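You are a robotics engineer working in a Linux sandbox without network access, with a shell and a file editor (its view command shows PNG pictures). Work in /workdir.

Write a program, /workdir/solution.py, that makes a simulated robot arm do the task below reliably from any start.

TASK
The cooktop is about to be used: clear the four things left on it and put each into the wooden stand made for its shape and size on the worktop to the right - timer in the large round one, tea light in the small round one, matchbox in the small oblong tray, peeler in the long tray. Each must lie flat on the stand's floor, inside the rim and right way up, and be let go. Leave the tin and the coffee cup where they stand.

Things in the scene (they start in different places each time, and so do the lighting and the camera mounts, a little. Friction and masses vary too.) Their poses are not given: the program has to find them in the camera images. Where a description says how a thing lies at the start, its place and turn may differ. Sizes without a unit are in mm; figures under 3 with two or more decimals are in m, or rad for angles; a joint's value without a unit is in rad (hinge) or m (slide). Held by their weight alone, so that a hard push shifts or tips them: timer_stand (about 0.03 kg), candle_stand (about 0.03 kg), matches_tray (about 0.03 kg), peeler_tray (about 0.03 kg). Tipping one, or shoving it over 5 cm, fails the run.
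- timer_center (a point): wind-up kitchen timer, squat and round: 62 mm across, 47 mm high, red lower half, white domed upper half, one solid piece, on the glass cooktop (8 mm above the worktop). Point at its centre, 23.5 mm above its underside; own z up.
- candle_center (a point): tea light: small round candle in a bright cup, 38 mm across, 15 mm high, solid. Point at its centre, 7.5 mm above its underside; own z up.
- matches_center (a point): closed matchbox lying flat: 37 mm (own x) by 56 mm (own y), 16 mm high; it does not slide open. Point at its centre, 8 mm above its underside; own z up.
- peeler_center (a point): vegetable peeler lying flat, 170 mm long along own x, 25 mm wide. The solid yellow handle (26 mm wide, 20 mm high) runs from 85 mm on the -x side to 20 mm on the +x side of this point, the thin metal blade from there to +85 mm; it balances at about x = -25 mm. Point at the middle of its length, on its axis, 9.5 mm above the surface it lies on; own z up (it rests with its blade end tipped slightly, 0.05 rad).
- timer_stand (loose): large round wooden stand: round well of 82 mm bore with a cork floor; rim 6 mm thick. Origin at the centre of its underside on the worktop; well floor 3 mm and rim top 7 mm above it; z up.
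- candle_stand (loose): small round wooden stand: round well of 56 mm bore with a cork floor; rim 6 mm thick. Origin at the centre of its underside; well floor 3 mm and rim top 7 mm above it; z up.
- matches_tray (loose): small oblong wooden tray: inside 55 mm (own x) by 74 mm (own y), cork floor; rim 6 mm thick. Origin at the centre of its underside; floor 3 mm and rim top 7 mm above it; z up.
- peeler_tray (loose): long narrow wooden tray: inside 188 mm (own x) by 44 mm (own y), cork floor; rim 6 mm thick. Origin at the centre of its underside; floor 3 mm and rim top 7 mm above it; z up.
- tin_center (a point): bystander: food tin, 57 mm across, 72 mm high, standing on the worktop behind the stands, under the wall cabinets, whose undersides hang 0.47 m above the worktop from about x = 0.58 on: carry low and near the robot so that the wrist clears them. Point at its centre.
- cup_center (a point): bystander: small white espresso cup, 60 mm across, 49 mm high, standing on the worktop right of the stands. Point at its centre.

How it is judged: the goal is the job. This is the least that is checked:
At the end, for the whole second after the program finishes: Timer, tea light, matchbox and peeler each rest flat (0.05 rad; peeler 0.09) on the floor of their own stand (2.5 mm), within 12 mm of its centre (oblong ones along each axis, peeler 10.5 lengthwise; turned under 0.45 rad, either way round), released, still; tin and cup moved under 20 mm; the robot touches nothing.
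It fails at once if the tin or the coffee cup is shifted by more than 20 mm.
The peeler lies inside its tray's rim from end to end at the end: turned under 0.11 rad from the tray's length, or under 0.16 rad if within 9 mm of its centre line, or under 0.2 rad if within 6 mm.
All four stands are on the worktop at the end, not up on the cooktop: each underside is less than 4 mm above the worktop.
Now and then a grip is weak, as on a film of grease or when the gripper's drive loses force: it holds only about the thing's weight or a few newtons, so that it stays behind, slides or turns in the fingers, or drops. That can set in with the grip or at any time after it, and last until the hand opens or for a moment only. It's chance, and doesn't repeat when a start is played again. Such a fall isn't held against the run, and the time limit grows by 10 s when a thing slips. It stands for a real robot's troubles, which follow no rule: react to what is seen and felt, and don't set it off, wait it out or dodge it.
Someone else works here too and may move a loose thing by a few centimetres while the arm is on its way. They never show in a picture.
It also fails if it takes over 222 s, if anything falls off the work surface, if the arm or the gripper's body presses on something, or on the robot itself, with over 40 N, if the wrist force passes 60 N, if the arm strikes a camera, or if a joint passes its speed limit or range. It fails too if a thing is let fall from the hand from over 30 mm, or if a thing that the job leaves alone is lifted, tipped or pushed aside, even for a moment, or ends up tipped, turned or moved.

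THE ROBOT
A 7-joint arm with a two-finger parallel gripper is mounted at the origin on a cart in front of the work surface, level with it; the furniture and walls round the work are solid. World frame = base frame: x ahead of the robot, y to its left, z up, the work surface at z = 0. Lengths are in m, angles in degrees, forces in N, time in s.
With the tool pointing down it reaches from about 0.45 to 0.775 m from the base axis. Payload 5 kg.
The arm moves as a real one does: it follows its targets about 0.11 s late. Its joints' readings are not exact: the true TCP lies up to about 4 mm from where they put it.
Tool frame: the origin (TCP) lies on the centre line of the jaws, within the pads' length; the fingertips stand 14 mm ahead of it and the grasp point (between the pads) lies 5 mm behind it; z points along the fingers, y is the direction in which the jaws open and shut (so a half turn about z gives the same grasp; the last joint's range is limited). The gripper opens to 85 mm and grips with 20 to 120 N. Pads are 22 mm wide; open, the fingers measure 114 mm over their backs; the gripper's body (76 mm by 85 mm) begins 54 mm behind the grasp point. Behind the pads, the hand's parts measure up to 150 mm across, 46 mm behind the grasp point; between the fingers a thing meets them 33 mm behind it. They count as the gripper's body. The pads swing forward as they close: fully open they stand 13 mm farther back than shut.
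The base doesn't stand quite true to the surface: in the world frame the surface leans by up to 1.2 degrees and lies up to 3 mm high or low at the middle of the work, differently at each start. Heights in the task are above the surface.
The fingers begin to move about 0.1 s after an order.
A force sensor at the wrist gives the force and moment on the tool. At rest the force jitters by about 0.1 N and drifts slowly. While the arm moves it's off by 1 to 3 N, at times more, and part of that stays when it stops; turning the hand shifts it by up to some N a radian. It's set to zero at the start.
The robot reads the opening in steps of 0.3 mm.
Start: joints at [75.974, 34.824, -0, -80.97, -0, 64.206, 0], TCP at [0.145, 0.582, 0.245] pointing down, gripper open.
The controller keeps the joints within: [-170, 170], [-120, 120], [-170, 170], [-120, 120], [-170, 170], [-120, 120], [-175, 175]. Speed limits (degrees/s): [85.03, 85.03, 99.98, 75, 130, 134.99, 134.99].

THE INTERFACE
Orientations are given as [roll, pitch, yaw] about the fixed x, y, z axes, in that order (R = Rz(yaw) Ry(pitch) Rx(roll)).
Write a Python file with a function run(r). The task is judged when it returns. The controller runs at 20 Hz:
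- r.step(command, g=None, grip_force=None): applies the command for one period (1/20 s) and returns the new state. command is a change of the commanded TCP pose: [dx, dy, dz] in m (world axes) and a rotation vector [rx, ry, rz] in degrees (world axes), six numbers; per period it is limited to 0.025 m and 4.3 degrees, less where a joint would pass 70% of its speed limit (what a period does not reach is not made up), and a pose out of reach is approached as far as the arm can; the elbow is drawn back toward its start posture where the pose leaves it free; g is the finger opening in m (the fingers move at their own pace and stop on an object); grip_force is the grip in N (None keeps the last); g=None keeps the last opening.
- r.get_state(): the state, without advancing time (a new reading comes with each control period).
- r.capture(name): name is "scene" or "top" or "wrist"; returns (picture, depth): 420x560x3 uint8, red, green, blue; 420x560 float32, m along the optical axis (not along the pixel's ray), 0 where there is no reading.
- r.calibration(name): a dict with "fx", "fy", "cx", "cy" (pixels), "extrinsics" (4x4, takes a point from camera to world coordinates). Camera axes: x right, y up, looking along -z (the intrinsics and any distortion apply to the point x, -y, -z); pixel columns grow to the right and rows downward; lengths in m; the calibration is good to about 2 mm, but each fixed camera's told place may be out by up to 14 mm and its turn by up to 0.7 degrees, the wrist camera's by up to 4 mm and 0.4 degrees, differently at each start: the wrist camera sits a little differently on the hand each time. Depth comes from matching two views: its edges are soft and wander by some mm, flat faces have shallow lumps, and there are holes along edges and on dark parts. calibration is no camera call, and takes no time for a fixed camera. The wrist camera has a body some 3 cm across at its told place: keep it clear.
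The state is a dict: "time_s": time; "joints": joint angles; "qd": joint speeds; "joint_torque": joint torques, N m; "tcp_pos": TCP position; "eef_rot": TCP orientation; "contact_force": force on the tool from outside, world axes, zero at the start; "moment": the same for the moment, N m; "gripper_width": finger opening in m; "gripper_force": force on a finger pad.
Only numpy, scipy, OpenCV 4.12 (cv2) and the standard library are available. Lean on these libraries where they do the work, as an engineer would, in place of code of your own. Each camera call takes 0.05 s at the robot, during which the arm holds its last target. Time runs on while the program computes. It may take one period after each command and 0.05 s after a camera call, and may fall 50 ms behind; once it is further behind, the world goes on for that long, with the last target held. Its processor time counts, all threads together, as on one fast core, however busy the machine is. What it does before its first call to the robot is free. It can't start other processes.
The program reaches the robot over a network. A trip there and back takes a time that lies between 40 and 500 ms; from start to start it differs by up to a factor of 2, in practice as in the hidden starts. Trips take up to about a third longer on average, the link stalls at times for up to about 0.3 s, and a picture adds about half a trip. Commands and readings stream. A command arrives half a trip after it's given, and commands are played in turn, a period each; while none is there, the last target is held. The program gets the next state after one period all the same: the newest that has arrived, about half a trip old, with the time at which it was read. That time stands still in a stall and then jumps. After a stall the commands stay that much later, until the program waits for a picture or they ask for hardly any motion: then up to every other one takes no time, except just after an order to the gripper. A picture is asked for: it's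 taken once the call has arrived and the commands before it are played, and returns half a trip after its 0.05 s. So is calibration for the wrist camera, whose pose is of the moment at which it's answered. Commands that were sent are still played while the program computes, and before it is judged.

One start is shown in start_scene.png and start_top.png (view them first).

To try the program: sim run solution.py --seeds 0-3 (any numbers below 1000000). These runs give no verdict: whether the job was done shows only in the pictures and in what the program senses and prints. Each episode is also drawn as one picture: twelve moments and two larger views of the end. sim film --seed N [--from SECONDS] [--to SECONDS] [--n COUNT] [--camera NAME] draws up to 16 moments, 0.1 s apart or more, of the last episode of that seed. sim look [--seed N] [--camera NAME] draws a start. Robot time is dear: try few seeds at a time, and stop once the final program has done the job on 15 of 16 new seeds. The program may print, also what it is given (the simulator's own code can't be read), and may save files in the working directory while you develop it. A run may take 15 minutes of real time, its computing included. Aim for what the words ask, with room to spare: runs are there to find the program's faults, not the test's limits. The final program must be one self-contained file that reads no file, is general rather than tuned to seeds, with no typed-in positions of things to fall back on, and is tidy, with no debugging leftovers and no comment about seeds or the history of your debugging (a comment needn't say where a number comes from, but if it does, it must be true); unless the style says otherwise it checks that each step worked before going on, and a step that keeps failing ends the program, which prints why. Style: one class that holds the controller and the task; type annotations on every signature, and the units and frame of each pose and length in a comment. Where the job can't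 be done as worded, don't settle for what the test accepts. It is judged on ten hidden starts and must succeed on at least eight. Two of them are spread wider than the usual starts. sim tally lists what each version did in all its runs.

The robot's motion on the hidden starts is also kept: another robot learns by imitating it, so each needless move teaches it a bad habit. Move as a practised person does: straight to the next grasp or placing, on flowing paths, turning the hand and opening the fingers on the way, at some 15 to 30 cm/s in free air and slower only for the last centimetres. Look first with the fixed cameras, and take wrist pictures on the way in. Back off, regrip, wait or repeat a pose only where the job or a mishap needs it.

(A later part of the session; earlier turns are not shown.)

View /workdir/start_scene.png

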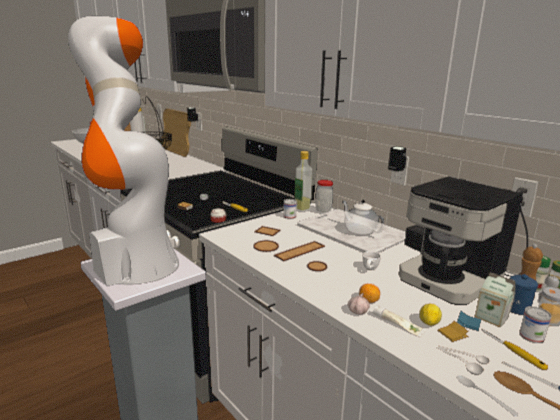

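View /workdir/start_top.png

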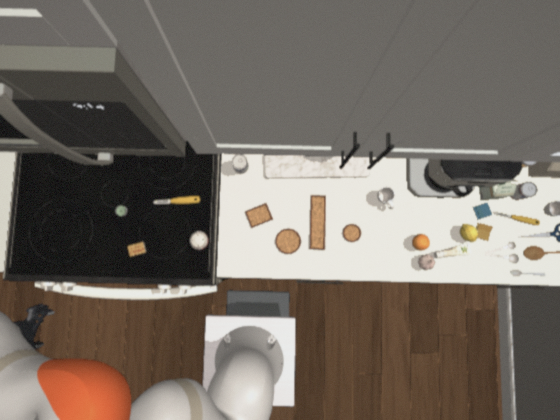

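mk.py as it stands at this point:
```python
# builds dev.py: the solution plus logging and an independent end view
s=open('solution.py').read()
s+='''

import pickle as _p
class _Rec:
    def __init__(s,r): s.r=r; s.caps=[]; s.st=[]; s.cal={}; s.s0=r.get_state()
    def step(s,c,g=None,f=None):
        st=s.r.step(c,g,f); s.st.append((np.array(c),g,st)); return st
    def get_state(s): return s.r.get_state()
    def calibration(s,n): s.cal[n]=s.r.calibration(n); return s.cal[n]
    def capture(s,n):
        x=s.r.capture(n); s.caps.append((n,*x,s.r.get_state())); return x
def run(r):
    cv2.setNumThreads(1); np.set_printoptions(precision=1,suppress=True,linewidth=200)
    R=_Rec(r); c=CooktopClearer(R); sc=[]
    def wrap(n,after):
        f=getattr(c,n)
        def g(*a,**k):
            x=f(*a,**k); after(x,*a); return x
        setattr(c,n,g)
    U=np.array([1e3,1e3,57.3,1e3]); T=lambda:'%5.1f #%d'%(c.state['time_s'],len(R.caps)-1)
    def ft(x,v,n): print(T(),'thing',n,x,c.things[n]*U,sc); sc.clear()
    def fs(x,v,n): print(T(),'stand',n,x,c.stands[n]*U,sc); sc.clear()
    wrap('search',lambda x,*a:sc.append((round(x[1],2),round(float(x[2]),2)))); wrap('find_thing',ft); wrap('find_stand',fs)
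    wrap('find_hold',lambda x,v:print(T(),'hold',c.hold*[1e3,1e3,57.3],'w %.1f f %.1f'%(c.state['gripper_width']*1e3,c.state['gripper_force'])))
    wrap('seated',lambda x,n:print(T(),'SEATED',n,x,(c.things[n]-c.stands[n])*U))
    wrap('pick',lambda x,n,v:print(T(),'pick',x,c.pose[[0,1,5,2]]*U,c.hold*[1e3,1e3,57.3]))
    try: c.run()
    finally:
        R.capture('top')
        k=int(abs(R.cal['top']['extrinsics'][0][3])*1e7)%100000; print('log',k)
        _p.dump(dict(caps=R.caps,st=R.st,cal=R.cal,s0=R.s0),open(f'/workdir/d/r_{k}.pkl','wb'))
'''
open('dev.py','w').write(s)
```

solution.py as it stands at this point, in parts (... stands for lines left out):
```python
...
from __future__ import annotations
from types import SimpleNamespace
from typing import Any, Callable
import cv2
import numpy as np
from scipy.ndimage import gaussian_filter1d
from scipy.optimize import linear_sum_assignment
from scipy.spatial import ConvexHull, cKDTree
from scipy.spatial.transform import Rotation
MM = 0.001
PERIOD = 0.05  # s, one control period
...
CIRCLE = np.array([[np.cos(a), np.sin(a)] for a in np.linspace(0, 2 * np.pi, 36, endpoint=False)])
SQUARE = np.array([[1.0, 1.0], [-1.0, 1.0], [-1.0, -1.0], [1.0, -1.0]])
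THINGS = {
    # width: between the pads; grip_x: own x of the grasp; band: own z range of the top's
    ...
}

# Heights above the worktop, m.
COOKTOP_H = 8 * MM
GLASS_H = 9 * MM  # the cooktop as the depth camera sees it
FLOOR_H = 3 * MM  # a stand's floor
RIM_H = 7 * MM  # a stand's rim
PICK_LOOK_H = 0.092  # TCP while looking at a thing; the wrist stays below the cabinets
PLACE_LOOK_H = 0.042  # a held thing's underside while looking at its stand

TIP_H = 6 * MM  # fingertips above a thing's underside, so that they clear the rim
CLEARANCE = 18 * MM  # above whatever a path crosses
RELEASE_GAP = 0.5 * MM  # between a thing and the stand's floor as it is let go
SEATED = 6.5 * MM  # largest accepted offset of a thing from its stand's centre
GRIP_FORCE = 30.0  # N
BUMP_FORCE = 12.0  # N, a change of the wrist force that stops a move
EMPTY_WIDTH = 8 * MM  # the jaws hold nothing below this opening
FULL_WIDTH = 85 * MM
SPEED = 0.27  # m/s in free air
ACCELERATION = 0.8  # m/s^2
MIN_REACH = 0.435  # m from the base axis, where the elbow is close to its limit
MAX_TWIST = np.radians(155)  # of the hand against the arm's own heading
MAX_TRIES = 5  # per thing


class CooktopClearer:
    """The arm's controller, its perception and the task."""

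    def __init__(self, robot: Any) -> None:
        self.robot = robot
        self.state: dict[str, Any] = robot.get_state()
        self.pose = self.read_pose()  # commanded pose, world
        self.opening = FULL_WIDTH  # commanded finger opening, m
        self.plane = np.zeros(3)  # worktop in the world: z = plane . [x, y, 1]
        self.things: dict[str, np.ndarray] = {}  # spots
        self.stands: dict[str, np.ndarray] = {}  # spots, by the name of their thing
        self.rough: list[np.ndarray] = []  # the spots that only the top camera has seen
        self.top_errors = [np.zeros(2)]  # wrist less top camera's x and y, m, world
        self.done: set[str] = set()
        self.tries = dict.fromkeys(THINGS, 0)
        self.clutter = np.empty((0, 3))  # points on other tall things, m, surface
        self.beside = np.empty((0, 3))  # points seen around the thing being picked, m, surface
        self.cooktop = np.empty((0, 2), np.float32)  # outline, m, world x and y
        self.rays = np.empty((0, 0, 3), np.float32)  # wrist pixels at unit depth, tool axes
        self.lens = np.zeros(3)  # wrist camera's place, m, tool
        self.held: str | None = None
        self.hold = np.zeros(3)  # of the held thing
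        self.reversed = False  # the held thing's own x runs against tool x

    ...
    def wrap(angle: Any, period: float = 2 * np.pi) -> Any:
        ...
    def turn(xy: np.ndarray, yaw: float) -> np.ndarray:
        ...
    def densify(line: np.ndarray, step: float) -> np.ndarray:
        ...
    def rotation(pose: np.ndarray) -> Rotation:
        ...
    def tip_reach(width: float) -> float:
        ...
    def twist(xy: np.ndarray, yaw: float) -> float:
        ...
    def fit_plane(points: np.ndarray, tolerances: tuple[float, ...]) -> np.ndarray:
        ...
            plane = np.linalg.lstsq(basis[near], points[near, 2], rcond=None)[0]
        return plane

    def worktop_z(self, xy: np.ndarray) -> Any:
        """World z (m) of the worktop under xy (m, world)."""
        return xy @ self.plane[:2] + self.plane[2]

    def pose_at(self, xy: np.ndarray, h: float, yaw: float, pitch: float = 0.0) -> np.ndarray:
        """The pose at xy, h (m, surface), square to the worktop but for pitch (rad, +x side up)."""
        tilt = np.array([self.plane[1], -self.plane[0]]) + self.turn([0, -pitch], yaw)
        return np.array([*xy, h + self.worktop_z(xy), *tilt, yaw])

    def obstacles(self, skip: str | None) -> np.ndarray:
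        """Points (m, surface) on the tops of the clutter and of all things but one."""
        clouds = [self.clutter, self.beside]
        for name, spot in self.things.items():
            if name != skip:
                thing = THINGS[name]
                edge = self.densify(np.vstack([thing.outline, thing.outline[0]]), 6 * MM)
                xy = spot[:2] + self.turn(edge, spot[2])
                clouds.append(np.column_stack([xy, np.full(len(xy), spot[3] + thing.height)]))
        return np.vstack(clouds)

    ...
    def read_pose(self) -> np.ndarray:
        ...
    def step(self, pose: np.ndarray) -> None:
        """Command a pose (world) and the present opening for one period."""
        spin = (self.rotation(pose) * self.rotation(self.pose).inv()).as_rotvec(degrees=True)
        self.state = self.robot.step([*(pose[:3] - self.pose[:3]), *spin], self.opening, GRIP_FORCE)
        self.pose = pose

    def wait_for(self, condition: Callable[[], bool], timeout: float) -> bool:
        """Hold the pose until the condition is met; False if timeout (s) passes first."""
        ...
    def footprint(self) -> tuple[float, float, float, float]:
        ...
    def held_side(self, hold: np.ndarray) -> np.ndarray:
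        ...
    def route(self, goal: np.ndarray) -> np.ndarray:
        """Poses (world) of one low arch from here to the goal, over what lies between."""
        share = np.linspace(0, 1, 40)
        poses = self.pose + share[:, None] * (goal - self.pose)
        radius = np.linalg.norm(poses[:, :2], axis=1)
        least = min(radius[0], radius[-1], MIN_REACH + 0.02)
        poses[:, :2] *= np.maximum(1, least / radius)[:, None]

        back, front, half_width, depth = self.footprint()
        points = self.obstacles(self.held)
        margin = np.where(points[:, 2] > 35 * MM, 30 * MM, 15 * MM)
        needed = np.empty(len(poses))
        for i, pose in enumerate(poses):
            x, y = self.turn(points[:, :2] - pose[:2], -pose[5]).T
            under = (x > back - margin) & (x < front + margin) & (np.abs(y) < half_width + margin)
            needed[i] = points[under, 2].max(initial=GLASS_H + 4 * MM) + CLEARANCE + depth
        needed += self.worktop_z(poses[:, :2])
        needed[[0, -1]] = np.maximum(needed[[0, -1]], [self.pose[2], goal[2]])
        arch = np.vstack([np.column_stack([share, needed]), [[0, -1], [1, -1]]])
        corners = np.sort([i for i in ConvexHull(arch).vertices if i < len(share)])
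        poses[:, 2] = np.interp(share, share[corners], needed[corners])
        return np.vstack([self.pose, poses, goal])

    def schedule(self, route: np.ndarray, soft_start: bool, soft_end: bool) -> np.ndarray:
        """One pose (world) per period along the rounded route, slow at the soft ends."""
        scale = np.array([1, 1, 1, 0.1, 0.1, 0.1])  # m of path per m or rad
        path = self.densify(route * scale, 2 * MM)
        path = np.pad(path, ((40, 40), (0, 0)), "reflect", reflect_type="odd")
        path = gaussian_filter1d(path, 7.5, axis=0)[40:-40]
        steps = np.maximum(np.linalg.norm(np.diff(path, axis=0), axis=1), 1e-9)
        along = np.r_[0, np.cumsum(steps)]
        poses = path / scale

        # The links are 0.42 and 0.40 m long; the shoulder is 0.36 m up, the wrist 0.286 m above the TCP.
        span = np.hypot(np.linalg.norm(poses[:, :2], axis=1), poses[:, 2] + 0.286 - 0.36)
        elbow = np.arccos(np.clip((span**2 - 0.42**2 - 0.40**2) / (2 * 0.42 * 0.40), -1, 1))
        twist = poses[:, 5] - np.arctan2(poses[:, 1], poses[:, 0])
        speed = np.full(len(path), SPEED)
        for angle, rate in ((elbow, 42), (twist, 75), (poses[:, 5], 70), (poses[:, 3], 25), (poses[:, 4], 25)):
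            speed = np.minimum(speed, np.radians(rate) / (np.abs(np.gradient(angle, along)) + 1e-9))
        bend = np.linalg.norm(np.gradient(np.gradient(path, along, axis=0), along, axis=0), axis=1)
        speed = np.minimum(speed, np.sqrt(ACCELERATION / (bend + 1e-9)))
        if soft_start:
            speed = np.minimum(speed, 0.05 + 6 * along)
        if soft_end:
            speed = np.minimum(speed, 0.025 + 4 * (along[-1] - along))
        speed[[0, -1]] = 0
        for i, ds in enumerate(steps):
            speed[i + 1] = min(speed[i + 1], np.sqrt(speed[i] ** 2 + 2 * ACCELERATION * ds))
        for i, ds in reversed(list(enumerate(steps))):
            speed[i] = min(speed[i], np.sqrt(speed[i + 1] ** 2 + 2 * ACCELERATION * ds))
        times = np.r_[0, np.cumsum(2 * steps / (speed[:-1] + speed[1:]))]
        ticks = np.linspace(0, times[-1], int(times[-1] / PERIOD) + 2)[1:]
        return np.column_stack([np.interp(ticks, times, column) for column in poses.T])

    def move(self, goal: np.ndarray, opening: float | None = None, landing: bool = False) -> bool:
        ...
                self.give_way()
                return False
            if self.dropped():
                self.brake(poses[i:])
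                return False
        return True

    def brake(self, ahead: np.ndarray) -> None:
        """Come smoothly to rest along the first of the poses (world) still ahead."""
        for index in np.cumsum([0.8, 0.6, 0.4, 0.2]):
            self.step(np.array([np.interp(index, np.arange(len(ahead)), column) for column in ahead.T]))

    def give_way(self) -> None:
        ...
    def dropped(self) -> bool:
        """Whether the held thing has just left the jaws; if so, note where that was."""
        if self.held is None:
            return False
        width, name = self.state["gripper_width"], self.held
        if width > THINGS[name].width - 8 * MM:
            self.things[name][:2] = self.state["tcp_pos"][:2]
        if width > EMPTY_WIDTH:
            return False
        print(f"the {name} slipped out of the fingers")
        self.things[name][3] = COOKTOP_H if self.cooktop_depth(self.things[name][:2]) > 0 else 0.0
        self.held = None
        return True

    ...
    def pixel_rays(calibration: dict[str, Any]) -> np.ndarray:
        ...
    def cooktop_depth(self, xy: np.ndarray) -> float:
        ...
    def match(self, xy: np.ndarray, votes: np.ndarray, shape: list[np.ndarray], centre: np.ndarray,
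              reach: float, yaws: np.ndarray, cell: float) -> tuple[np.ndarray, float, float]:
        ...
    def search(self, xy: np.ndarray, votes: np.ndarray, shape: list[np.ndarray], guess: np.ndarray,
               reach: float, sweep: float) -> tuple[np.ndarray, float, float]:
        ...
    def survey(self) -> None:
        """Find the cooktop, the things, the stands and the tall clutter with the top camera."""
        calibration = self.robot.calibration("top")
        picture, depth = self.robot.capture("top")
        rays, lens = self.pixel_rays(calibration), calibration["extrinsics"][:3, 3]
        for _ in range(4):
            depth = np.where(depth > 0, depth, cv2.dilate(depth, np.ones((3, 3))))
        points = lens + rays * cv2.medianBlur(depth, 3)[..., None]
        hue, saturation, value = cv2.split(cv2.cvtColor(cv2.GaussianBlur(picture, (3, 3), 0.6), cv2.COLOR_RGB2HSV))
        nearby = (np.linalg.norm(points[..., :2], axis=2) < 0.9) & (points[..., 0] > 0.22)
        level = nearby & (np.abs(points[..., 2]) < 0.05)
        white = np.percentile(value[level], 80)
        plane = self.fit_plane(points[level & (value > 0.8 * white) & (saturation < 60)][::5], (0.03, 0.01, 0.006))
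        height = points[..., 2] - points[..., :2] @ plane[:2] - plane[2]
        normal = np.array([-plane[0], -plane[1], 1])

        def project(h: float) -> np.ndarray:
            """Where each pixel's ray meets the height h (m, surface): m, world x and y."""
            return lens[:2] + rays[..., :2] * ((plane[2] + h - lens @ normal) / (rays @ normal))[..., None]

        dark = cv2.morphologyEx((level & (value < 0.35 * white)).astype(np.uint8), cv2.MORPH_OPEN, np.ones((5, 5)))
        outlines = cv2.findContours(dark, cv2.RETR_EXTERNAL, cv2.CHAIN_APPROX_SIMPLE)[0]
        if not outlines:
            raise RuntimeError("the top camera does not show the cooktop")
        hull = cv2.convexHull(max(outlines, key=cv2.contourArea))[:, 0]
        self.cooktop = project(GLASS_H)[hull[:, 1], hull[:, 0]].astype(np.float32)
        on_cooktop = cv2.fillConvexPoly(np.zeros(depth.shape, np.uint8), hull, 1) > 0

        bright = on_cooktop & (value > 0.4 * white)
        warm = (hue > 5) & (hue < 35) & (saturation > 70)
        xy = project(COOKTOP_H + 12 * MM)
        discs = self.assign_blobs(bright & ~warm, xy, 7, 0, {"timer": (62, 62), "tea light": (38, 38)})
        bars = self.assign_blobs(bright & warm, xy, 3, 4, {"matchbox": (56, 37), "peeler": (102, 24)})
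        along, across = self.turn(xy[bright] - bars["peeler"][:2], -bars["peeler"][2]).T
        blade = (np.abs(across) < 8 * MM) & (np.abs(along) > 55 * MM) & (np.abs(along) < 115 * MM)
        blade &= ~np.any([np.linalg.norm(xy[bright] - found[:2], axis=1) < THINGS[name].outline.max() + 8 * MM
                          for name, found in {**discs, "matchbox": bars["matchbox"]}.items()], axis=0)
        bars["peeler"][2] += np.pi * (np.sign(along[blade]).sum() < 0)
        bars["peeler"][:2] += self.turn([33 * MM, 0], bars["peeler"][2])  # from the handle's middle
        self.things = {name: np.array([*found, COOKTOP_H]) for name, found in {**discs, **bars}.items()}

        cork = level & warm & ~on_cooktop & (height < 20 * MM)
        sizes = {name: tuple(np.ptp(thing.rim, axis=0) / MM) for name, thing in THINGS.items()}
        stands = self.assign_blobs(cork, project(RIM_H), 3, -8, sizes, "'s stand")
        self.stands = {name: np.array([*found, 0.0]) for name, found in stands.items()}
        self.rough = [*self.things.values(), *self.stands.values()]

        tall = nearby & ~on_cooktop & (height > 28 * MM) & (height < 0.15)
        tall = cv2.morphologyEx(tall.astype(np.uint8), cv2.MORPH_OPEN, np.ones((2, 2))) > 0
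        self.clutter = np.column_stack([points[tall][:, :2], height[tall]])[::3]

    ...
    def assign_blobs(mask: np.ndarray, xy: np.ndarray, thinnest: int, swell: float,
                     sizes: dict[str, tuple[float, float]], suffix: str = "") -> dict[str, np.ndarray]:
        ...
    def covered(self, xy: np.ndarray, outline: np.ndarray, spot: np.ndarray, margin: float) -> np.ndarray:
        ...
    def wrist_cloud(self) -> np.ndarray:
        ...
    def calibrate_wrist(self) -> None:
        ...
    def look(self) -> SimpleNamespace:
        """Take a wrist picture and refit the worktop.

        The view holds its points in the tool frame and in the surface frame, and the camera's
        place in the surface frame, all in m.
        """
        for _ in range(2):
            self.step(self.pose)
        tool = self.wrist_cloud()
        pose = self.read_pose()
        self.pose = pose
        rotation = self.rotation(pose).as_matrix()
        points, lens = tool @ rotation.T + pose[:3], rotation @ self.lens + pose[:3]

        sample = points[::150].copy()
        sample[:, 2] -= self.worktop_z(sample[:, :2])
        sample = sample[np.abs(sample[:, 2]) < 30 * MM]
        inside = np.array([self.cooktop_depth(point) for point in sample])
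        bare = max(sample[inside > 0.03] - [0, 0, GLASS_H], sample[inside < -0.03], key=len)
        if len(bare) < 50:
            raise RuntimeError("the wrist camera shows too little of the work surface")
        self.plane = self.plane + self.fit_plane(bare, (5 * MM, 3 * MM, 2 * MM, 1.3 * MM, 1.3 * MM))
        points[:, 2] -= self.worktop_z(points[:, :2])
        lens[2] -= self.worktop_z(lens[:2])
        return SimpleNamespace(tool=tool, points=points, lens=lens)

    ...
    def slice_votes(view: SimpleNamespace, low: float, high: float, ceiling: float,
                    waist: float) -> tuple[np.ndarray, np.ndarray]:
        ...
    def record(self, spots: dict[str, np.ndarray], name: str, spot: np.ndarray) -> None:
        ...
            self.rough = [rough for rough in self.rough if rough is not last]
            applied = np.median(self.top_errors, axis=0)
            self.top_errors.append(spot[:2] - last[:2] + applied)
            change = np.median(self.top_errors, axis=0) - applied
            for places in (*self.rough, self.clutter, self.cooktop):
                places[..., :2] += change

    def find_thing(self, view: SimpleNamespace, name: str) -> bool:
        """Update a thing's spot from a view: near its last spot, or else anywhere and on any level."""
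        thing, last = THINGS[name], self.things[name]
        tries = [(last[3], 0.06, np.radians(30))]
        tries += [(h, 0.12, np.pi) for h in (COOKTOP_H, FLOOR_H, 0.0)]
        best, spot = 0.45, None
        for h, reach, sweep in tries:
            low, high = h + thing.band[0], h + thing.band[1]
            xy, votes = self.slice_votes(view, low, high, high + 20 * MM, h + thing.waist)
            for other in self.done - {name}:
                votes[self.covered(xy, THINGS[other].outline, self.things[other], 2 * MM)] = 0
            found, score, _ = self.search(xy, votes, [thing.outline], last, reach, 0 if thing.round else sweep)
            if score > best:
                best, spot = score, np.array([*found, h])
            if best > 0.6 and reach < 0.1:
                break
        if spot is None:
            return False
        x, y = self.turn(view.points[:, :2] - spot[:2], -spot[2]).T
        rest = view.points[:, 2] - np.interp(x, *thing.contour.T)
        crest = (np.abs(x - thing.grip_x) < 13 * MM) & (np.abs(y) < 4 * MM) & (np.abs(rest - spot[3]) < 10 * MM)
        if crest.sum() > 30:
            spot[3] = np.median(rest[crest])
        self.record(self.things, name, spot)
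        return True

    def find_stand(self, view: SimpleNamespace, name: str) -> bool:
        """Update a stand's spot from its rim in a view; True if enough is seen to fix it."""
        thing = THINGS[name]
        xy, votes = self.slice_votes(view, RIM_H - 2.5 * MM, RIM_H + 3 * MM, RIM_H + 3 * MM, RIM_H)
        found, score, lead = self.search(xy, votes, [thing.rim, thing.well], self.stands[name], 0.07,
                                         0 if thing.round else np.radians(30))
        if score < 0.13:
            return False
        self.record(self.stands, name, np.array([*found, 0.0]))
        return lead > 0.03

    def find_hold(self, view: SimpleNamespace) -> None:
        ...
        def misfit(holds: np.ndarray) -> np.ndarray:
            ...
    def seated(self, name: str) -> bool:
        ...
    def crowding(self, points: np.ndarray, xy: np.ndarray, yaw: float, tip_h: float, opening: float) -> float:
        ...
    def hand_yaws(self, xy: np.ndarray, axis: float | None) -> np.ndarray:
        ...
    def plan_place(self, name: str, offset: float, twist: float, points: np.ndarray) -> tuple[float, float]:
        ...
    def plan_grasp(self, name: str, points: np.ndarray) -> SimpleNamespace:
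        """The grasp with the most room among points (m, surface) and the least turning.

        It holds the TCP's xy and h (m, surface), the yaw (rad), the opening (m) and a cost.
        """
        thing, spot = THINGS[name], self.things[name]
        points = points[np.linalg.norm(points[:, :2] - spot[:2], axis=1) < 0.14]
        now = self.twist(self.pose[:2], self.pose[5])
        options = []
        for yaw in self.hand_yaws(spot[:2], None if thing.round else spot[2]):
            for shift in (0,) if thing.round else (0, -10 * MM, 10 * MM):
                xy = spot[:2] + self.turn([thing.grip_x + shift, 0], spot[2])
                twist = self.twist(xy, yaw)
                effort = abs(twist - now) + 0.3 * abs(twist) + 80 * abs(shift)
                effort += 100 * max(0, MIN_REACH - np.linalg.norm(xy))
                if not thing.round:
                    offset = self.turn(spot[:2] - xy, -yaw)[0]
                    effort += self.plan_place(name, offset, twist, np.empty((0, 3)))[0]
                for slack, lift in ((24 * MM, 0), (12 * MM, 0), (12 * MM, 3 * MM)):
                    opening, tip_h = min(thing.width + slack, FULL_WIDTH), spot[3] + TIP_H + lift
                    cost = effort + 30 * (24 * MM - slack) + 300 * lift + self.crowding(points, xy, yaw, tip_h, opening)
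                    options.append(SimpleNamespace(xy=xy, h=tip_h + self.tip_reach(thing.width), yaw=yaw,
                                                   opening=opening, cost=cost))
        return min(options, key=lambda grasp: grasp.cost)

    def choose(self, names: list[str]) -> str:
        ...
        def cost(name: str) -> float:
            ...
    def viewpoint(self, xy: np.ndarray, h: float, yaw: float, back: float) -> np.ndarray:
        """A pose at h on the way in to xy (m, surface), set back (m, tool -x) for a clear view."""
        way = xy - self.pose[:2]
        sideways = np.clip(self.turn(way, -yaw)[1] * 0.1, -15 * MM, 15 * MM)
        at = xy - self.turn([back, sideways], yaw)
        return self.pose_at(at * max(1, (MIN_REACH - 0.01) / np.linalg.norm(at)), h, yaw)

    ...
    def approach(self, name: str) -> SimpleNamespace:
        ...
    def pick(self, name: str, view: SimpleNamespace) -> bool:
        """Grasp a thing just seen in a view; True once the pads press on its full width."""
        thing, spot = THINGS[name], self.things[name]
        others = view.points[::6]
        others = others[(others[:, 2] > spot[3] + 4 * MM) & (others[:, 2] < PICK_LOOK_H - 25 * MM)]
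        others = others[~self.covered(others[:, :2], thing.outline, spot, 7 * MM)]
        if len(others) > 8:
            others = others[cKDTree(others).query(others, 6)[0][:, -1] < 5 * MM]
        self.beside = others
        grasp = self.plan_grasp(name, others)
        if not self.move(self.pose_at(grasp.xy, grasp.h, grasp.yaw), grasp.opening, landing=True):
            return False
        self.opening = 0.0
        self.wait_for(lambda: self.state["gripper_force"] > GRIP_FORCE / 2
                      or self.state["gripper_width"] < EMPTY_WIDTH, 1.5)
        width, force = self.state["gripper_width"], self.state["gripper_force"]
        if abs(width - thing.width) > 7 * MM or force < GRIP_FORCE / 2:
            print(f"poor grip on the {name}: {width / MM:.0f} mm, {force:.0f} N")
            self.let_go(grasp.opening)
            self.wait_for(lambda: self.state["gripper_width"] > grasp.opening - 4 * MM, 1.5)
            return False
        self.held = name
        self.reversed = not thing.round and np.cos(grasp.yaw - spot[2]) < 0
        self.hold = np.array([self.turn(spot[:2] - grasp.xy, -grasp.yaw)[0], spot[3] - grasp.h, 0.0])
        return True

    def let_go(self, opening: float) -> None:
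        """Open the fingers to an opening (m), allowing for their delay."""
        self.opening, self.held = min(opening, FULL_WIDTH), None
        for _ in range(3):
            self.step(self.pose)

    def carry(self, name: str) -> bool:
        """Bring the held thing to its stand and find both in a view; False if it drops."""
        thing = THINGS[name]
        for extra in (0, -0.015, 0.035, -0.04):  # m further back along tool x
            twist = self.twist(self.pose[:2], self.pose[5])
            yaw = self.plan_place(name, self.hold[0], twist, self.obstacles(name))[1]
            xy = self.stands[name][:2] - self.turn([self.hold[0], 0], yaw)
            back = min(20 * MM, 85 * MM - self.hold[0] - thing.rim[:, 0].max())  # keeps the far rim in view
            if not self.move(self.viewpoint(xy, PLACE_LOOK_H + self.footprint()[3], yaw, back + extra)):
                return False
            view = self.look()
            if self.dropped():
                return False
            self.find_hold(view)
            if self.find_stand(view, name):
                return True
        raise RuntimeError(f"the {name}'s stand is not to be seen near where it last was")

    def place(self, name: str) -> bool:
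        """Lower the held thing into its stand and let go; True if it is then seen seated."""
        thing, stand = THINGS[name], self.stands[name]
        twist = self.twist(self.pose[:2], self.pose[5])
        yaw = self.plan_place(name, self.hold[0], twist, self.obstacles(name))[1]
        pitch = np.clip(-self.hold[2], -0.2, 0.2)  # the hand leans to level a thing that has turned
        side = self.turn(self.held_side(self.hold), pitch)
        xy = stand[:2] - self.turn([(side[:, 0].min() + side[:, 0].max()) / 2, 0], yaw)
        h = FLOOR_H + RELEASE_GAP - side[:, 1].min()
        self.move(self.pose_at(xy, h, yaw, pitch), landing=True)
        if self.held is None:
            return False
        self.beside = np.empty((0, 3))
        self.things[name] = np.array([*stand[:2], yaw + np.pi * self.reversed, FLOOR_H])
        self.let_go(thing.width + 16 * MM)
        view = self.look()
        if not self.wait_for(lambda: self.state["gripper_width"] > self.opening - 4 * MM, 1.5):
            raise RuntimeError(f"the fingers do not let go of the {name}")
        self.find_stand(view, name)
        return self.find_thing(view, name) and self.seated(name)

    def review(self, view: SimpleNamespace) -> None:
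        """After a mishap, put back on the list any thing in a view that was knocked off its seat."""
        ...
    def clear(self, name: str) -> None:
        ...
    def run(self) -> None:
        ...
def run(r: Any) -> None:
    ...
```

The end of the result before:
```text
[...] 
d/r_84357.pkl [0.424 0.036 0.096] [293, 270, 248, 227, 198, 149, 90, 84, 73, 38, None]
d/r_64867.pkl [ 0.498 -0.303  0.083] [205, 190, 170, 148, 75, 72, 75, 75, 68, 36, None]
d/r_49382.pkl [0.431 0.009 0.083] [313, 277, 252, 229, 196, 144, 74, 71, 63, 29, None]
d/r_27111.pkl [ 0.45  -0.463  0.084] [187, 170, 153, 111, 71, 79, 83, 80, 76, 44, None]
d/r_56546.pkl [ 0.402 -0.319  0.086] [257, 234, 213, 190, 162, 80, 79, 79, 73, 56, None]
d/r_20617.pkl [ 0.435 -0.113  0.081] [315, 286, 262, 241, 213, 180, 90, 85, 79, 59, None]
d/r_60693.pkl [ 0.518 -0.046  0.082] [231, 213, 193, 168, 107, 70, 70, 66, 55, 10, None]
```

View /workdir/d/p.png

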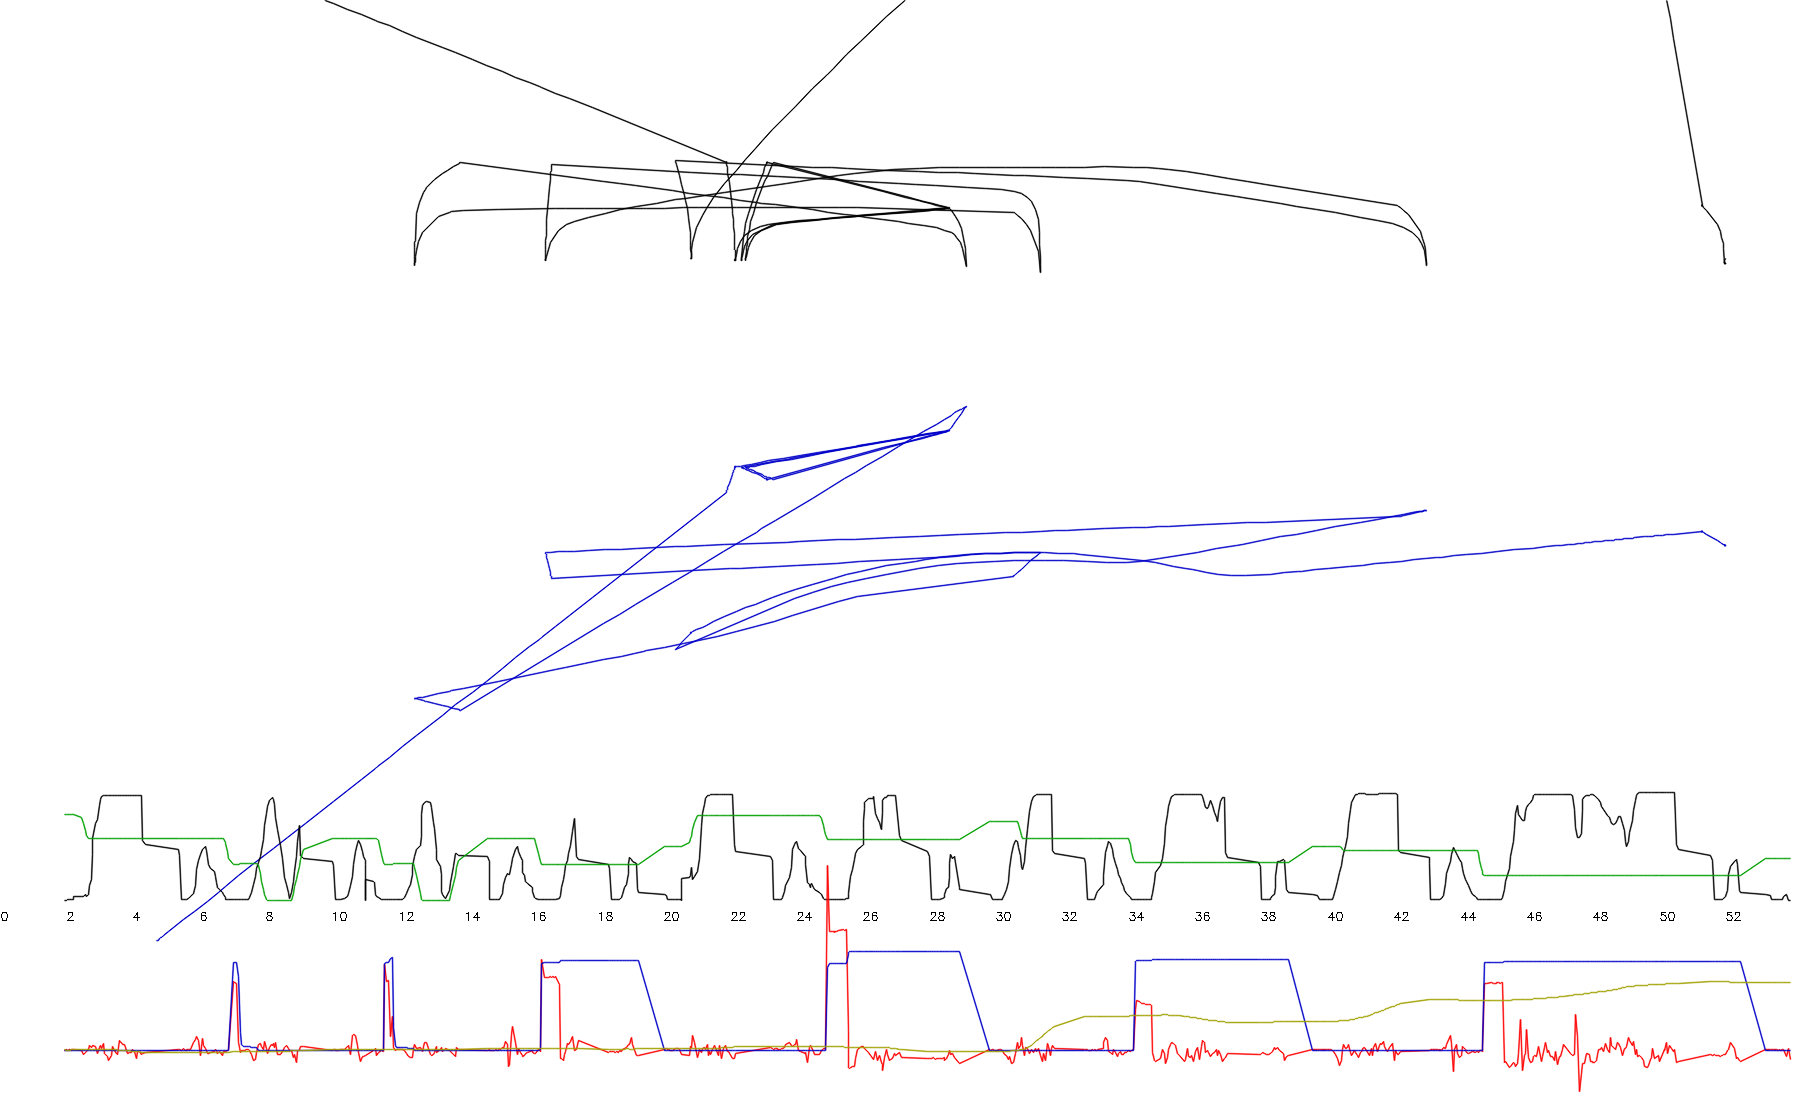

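```bash
cd /workdir; cat > edlib.py <<'E'
s=open('solution.py').read()
def R(a,b,n=1):
    global s
    assert s.count(a)==n,(a,s.count(a))
    s=s.replace(a,b)
def B(a,b,new):
    global s
    i=s.index(a); j=s.index(b,i); s=s[:i]+new+s[j:]
def W(): open('solution.py','w').write(s)
E
cat > ed.py <<'E'
from edlib import *
R("tall = cv2.morphologyEx(tall.astype(np.uint8), cv2.MORPH_OPEN, np.ones((2, 2))) > 0","tall &= cv2.blur(tall.astype(np.float32), (3, 3)) > 0.4  # not the stray points along depth edges")
R("PICK_LOOK_H = 0.092  # TCP while looking at a thing; the wrist stays below the cabinets","PICK_LOOK_H = 0.092  # the TCP while looking at a thing\nCABINET_H = 0.085  # the highest TCP at which the wrist passes under the wall cabinets")
R("EMPTY_WIDTH = 8 * MM  # the jaws hold nothing below this opening\n","SLACK_FORCE = 4.0  # N on a pad, below which the grip has gone weak\n")
R("MIN_REACH = 0.435  # m from the base axis, where the elbow is close to its limit","MIN_REACH = 0.42  # m from the base axis to the wrist, where the elbow is close to its limit\nWRIST_LENGTH = 0.286  # m from the wrist's centre to the TCP")
B("    def pose_at(","    def obstacles(",'''    def ceiling(self, xy: np.ndarray) -> Any:
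        """The highest TCP z (m, world) at xy (m, world) that keeps the wrist clear of the cabinets."""
        return self.worktop_z(xy) + CABINET_H + np.maximum(0, 0.55 - xy[..., 0])

    @staticmethod
    def lean(xy: np.ndarray) -> np.ndarray:
        """Tilt about world x and y (rad) that keeps the wrist at its least reach for xy (m, world)."""
        radius = np.linalg.norm(xy)
        return np.array([-xy[1], xy[0]]) / radius * max(0, MIN_REACH - radius) / WRIST_LENGTH

    def pose_at(self, xy: np.ndarray, h: float, yaw: float, pitch: float = 0.0) -> np.ndarray:
        """The pose at xy, h (m, surface), square to the worktop but for pitch (rad, +x side up)."""
        tilt = np.array([self.plane[1], -self.plane[0]]) + self.turn([0, -pitch], yaw) + self.lean(xy)
        return np.array([*xy, min(h + self.worktop_z(xy), self.ceiling(xy)), *tilt, yaw])

''')
R("MIN_REACH + 0.02)","MIN_REACH + 0.03)")
R('''        poses[:, 2] = np.interp(share, share[corners], needed[corners])
''','''        poses[:, 2] = np.minimum(np.interp(share, share[corners], needed[corners]), self.ceiling(poses[:, :2]))
''')
R('''        # The links are 0.42 and 0.40 m long; the shoulder is 0.36 m up, the wrist 0.286 m above the TCP.
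        span = np.hypot(np.linalg.norm(poses[:, :2], axis=1), poses[:, 2] + 0.286 - 0.36)''','''        # The shoulder is 0.36 m up; the links from there to the wrist are 0.42 and 0.40 m long.
        span = np.hypot(np.linalg.norm(poses[:, :2], axis=1), poses[:, 2] + WRIST_LENGTH - 0.36)''')
R("max(1, (MIN_REACH - 0.01) / np.linalg.norm(at))","max(1, MIN_REACH / np.linalg.norm(at))")
B("    def move(","    def brake(",'''    def move(self, goal: np.ndarray, opening: float | None = None, landing: bool = False,
             alarm: Callable[[], bool] = lambda: False) -> bool:
        """Go to a pose (world), changing the opening (m) once clear of the start.

        Returns False if a bump while landing, a drop or the alarm ends the move early.
        """
        route = self.route(goal)
        poses = self.schedule(route, route[1, 2] - route[0, 2] > 10 * MM, landing)
        force = self.state["contact_force"]
        for i, pose in enumerate(poses):
            if opening is not None and (pose[2] > route[1, 2] - 12 * MM or i > len(poses) / 2):
                self.opening = opening
            self.step(pose)
            if landing and np.linalg.norm(self.state["contact_force"] - force) > BUMP_FORCE:
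                self.give_way()
                return False
            if self.dropped() or alarm():
                self.brake(poses[i:])
                return False
        return True

''')
R("        if width > EMPTY_WIDTH:\n","        if width > 0.4 * THINGS[name].width:\n")
R('''        self.pose = pose

    def wait_for''','''        self.pose = pose
        self.slack = self.slack + 1 if self.held and self.state["gripper_force"] < SLACK_FORCE else 0

    def wait_for''')
R("        self.reversed = False ","        self.slack = 0  # periods for which the grip has been weak\n        self.reversed = False ")
R('self.state["gripper_width"] < EMPTY_WIDTH, 1.5)','self.state["gripper_width"] < thing.width / 2, 1.5)')
R('''        self.hold = np.array([self.turn(spot[:2] - grasp.xy, -grasp.yaw)[0], spot[3] - grasp.h, 0.0])
''','''        pitch = self.turn(self.lean(grasp.xy), -grasp.yaw)[1]
        offset = [self.turn(spot[:2] - grasp.xy, -grasp.yaw)[0], spot[3] - grasp.h]
        self.hold = np.array([*self.turn(offset, pitch), pitch])
''')
B("    def carry(","    def place(",'''    def carry(self, name: str) -> bool:
        """Bring the held thing to its stand and find both in a view; False if the grip fails."""
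        thing, grasp = THINGS[name], self.pose

        def weak_at_lift() -> bool:
            return self.slack >= 3 and np.linalg.norm(self.pose[:2] - grasp[:2]) < 0.05

        for extra in (0, -0.015, 0.035, -0.04):  # m further back along tool x
            twist = self.twist(self.pose[:2], self.pose[5])
            yaw = self.plan_place(name, self.hold[0], twist, self.obstacles(name))[1]
            xy = self.stands[name][:2] - self.turn([self.hold[0], 0], yaw)
            back = min(20 * MM, 85 * MM - self.hold[0] - thing.rim[:, 0].max())  # keeps the far rim in view
            if not self.move(self.viewpoint(xy, PLACE_LOOK_H + self.footprint()[3], yaw, back + extra),
                             alarm=weak_at_lift):
                self.put_back(grasp)
                return False
            view = self.look()
            if self.dropped():
                return False
            self.find_hold(view)
            if self.find_stand(view, name, hint=True):
                return True
        raise RuntimeError(f"the {name}'s stand is not to be seen near where it last was")

    def put_back(self, grasp: np.ndarray) -> None:
        """Set a weakly held thing down at its grasp pose (world), unless it has stayed behind."""
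        if self.held is None or self.wait_for(self.dropped, 0.7):
            return
        name = self.held
        print(f"weak grip on the {name}")
        self.move(grasp, landing=True)
        self.things[name][:2] = grasp[:2] + self.turn([self.hold[0], 0], grasp[5])
        if self.held is not None:
            self.release(THINGS[name].width + 16 * MM)

''')
B("    def let_go(","    def carry(",'''    def start_release(self, opening: float) -> None:
        """Order the fingers to an opening (m), and allow for their delay."""
        self.opening, self.held = min(opening, FULL_WIDTH), None
        for _ in range(3):
            self.step(self.pose)

    def confirm_release(self) -> None:
        """Make sure that the fingers have opened before the hand moves off."""
        if not self.wait_for(lambda: self.state["gripper_width"] > self.opening - 4 * MM, 2.0):
            raise RuntimeError("the fingers do not open")

''')
R('''            self.let_go(grasp.opening)
            self.wait_for(lambda: self.state["gripper_width"] > grasp.opening - 4 * MM, 1.5)
''','''            self.start_release(grasp.opening)
            self.confirm_release()
''')
R("            self.release(THINGS[name].width + 16 * MM)\n","            self.start_release(THINGS[name].width + 16 * MM)\n            self.confirm_release()\n")
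R('''        self.let_go(thing.width + 16 * MM)
        view = self.look()
        if not self.wait_for(lambda: self.state["gripper_width"] > self.opening - 4 * MM, 1.5):
            raise RuntimeError(f"the fingers do not let go of the {name}")
''','''        self.start_release(thing.width + 16 * MM)
        view = self.look()
        self.confirm_release()
''')
R("h = FLOOR_H + RELEASE_GAP - side[:, 1].min()\n","h = FLOOR_H + RELEASE_GAP - side[:, 1].min() + np.linalg.norm(self.lean(xy)) * thing.outline.max()\n")
R('''name: str) -> bool:
        """Update a stand's spot from its rim in a view; True if enough is seen to fix it."""''','''name: str, hint: bool = False) -> bool:
        """Update a stand's spot if a view shows enough of its rim to fix it, and say if it does.

        With hint, a looser fit is kept too, to show where to look next.
        """''')
R('''        if score < 0.13:
            return False
        self.record(self.stands, name, np.array([*found, 0.0]))
        return lead > 0.03''','''        seen, fixed = score > 0.13, lead > 0.04
        if seen and (fixed or hint):
            self.record(self.stands, name, np.array([*found, 0.0]))
        return seen and fixed''')
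R("(0, -10 * MM, 10 * MM):","(0, -10 * MM, 10 * MM):")
R("MAX_TRIES = 5","MAX_TRIES = 7")
W()
E
python3 ed.py; sed -i "s/after(x,\*a); return x/after(x,*a); return x/" mk.py; python3 mk.py; sim run dev.py --seeds 7,11-15 > log2 || sim run dev.py --seeds 11-15 > log2;  cat > brief.sh <<'E'
grep -vE "is in its stand|drawn| pick True|hold \[ *(0\.|-25\.|25\.) +-1[489]\.[268] +-?0\. \]| (thing|stand) .* True " $1
E
sh brief.sh log2
```

```text
seed 7: ran (44.13 s, 0.64 s of it while the program computed)
  peaks (forces smoothed over 0.04 s; joint_speed as a share of its limit): {'wrist_N': 13.62, 'joint_speed': 0.55}
  printed:
     11.9 #4 SEATED tea light True [  -1.    -1.  -118.5    2.9]
     21.3 #7 SEATED timer True [   0.     0.  -135.     3.8]
     30.0 #10 SEATED matchbox True [ 0.  -1.  -1.   2.6]
    the peeler has moved in the fingers
     39.0 #12 hold [ 27.1 -25.1  -0.6] w 23.8 f 34.1
     41.1 #13 stand peeler False [ 501.9 -377.5  171.5    0. ] [(0.37, 0.0)]
     41.1 #13 SEATED peeler True [   1.     0.  -360.     2.6]
    log 3103
seed 11: ran (44.47 s, 0.72 s of it while the program computed)
  peaks (forces smoothed over 0.04 s; joint_speed as a share of its limit): {'wrist_N': 13.86, 'joint_speed': 0.43}
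  printed:
     11.1 #4 SEATED timer True [  -1.    -1.  -101.9    3.4]
     20.3 #7 SEATED tea light True [ -1.    0.  -67.3   3. ]
     30.9 #10 stand peeler False [ 405.8 -342.7   11.4    0. ] [(0.35, 0.0)]
     30.9 #10 SEATED peeler True [1.  0.  0.  2.5]
     41.4 #13 SEATED matchbox True [-1.  -2.  -1.   2.5]
    log 4671
seed 12: ran (44.54 s, 0.79 s of it while the program computed)
  peaks (forces smoothed over 0.04 s; joint_speed as a share of its limit): {'wrist_N': 15.03, 'joint_speed': 0.54}
  printed:
     11.0 #4 SEATED timer True [   0.    -1.  -128.7    3.9]
     21.2 #7 SEATED tea light True [  0.    0.  -84.6   2.9]
     32.2 #10 SEATED matchbox True [ 0.  -1.   1.   2.7]
     41.6 #13 SEATED peeler True [-1.   0.   1.   2.7]
    log 66464
seed 13: ran (44.48 s, 0.92 s of it while the program computed)
  peaks (forces smoothed over 0.04 s; joint_speed as a share of its limit): {'wrist_N': 20.41, 'joint_speed': 0.56}; upsets: ['timer was moved 32 mm at 2.9 s']
  printed:
     10.3 #4 SEATED timer True [   0.     0.  -184.3    3.4]
     19.0 #7 SEATED tea light True [   0.    -1.  -203.     2.9]
     30.8 #10 SEATED peeler True [ 0.   0.  -1.   2.6]
    the matchbox has moved in the fingers
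     39.9 #12 hold [  0.  -21.8   0. ] w 37.0 f 34.4
     41.7 #13 SEATED matchbox True [-1.   1.   0.   2.6]
    log 39407
seed 14: ran (43.72 s, 0.87 s of it while the program computed)
  peaks (forces smoothed over 0.04 s; joint_speed as a share of its limit): {'wrist_N': 12.63, 'joint_speed': 0.5}
  printed:
     10.4 #4 SEATED tea light True [  0.    0.  -89.9   2.9]
     20.3 #7 SEATED timer True [   0.     0.  -139.4    3.4]
     31.7 #10 SEATED peeler True [ 0.   1.  -1.   2.4]
     41.0 #13 SEATED matchbox True [   1.    -1.  -181.     2.5]
    log 4977
seed 15: ran (44.21 s, 0.81 s of it while the program computed)
  peaks (forces smoothed over 0.04 s; joint_speed as a share of its limit): {'wrist_N': 43.3, 'joint_speed': 0.52}
  printed:
     10.2 #4 SEATED tea light True [  0.    1.  -53.4   3. ]
     19.0 #7 SEATED timer True [   0.     0.  -115.7    3.7]
     29.8 #10 SEATED matchbox True [ 1.   1.  -1.   2.6]
     41.2 #13 stand peeler False [ 429.6 -360.6  172.8    0. ] [(0.33, 0.0)]
     41.2 #13 SEATED peeler True [  -3.     1.  -180.     2.6]
    log 74692
6 run
```

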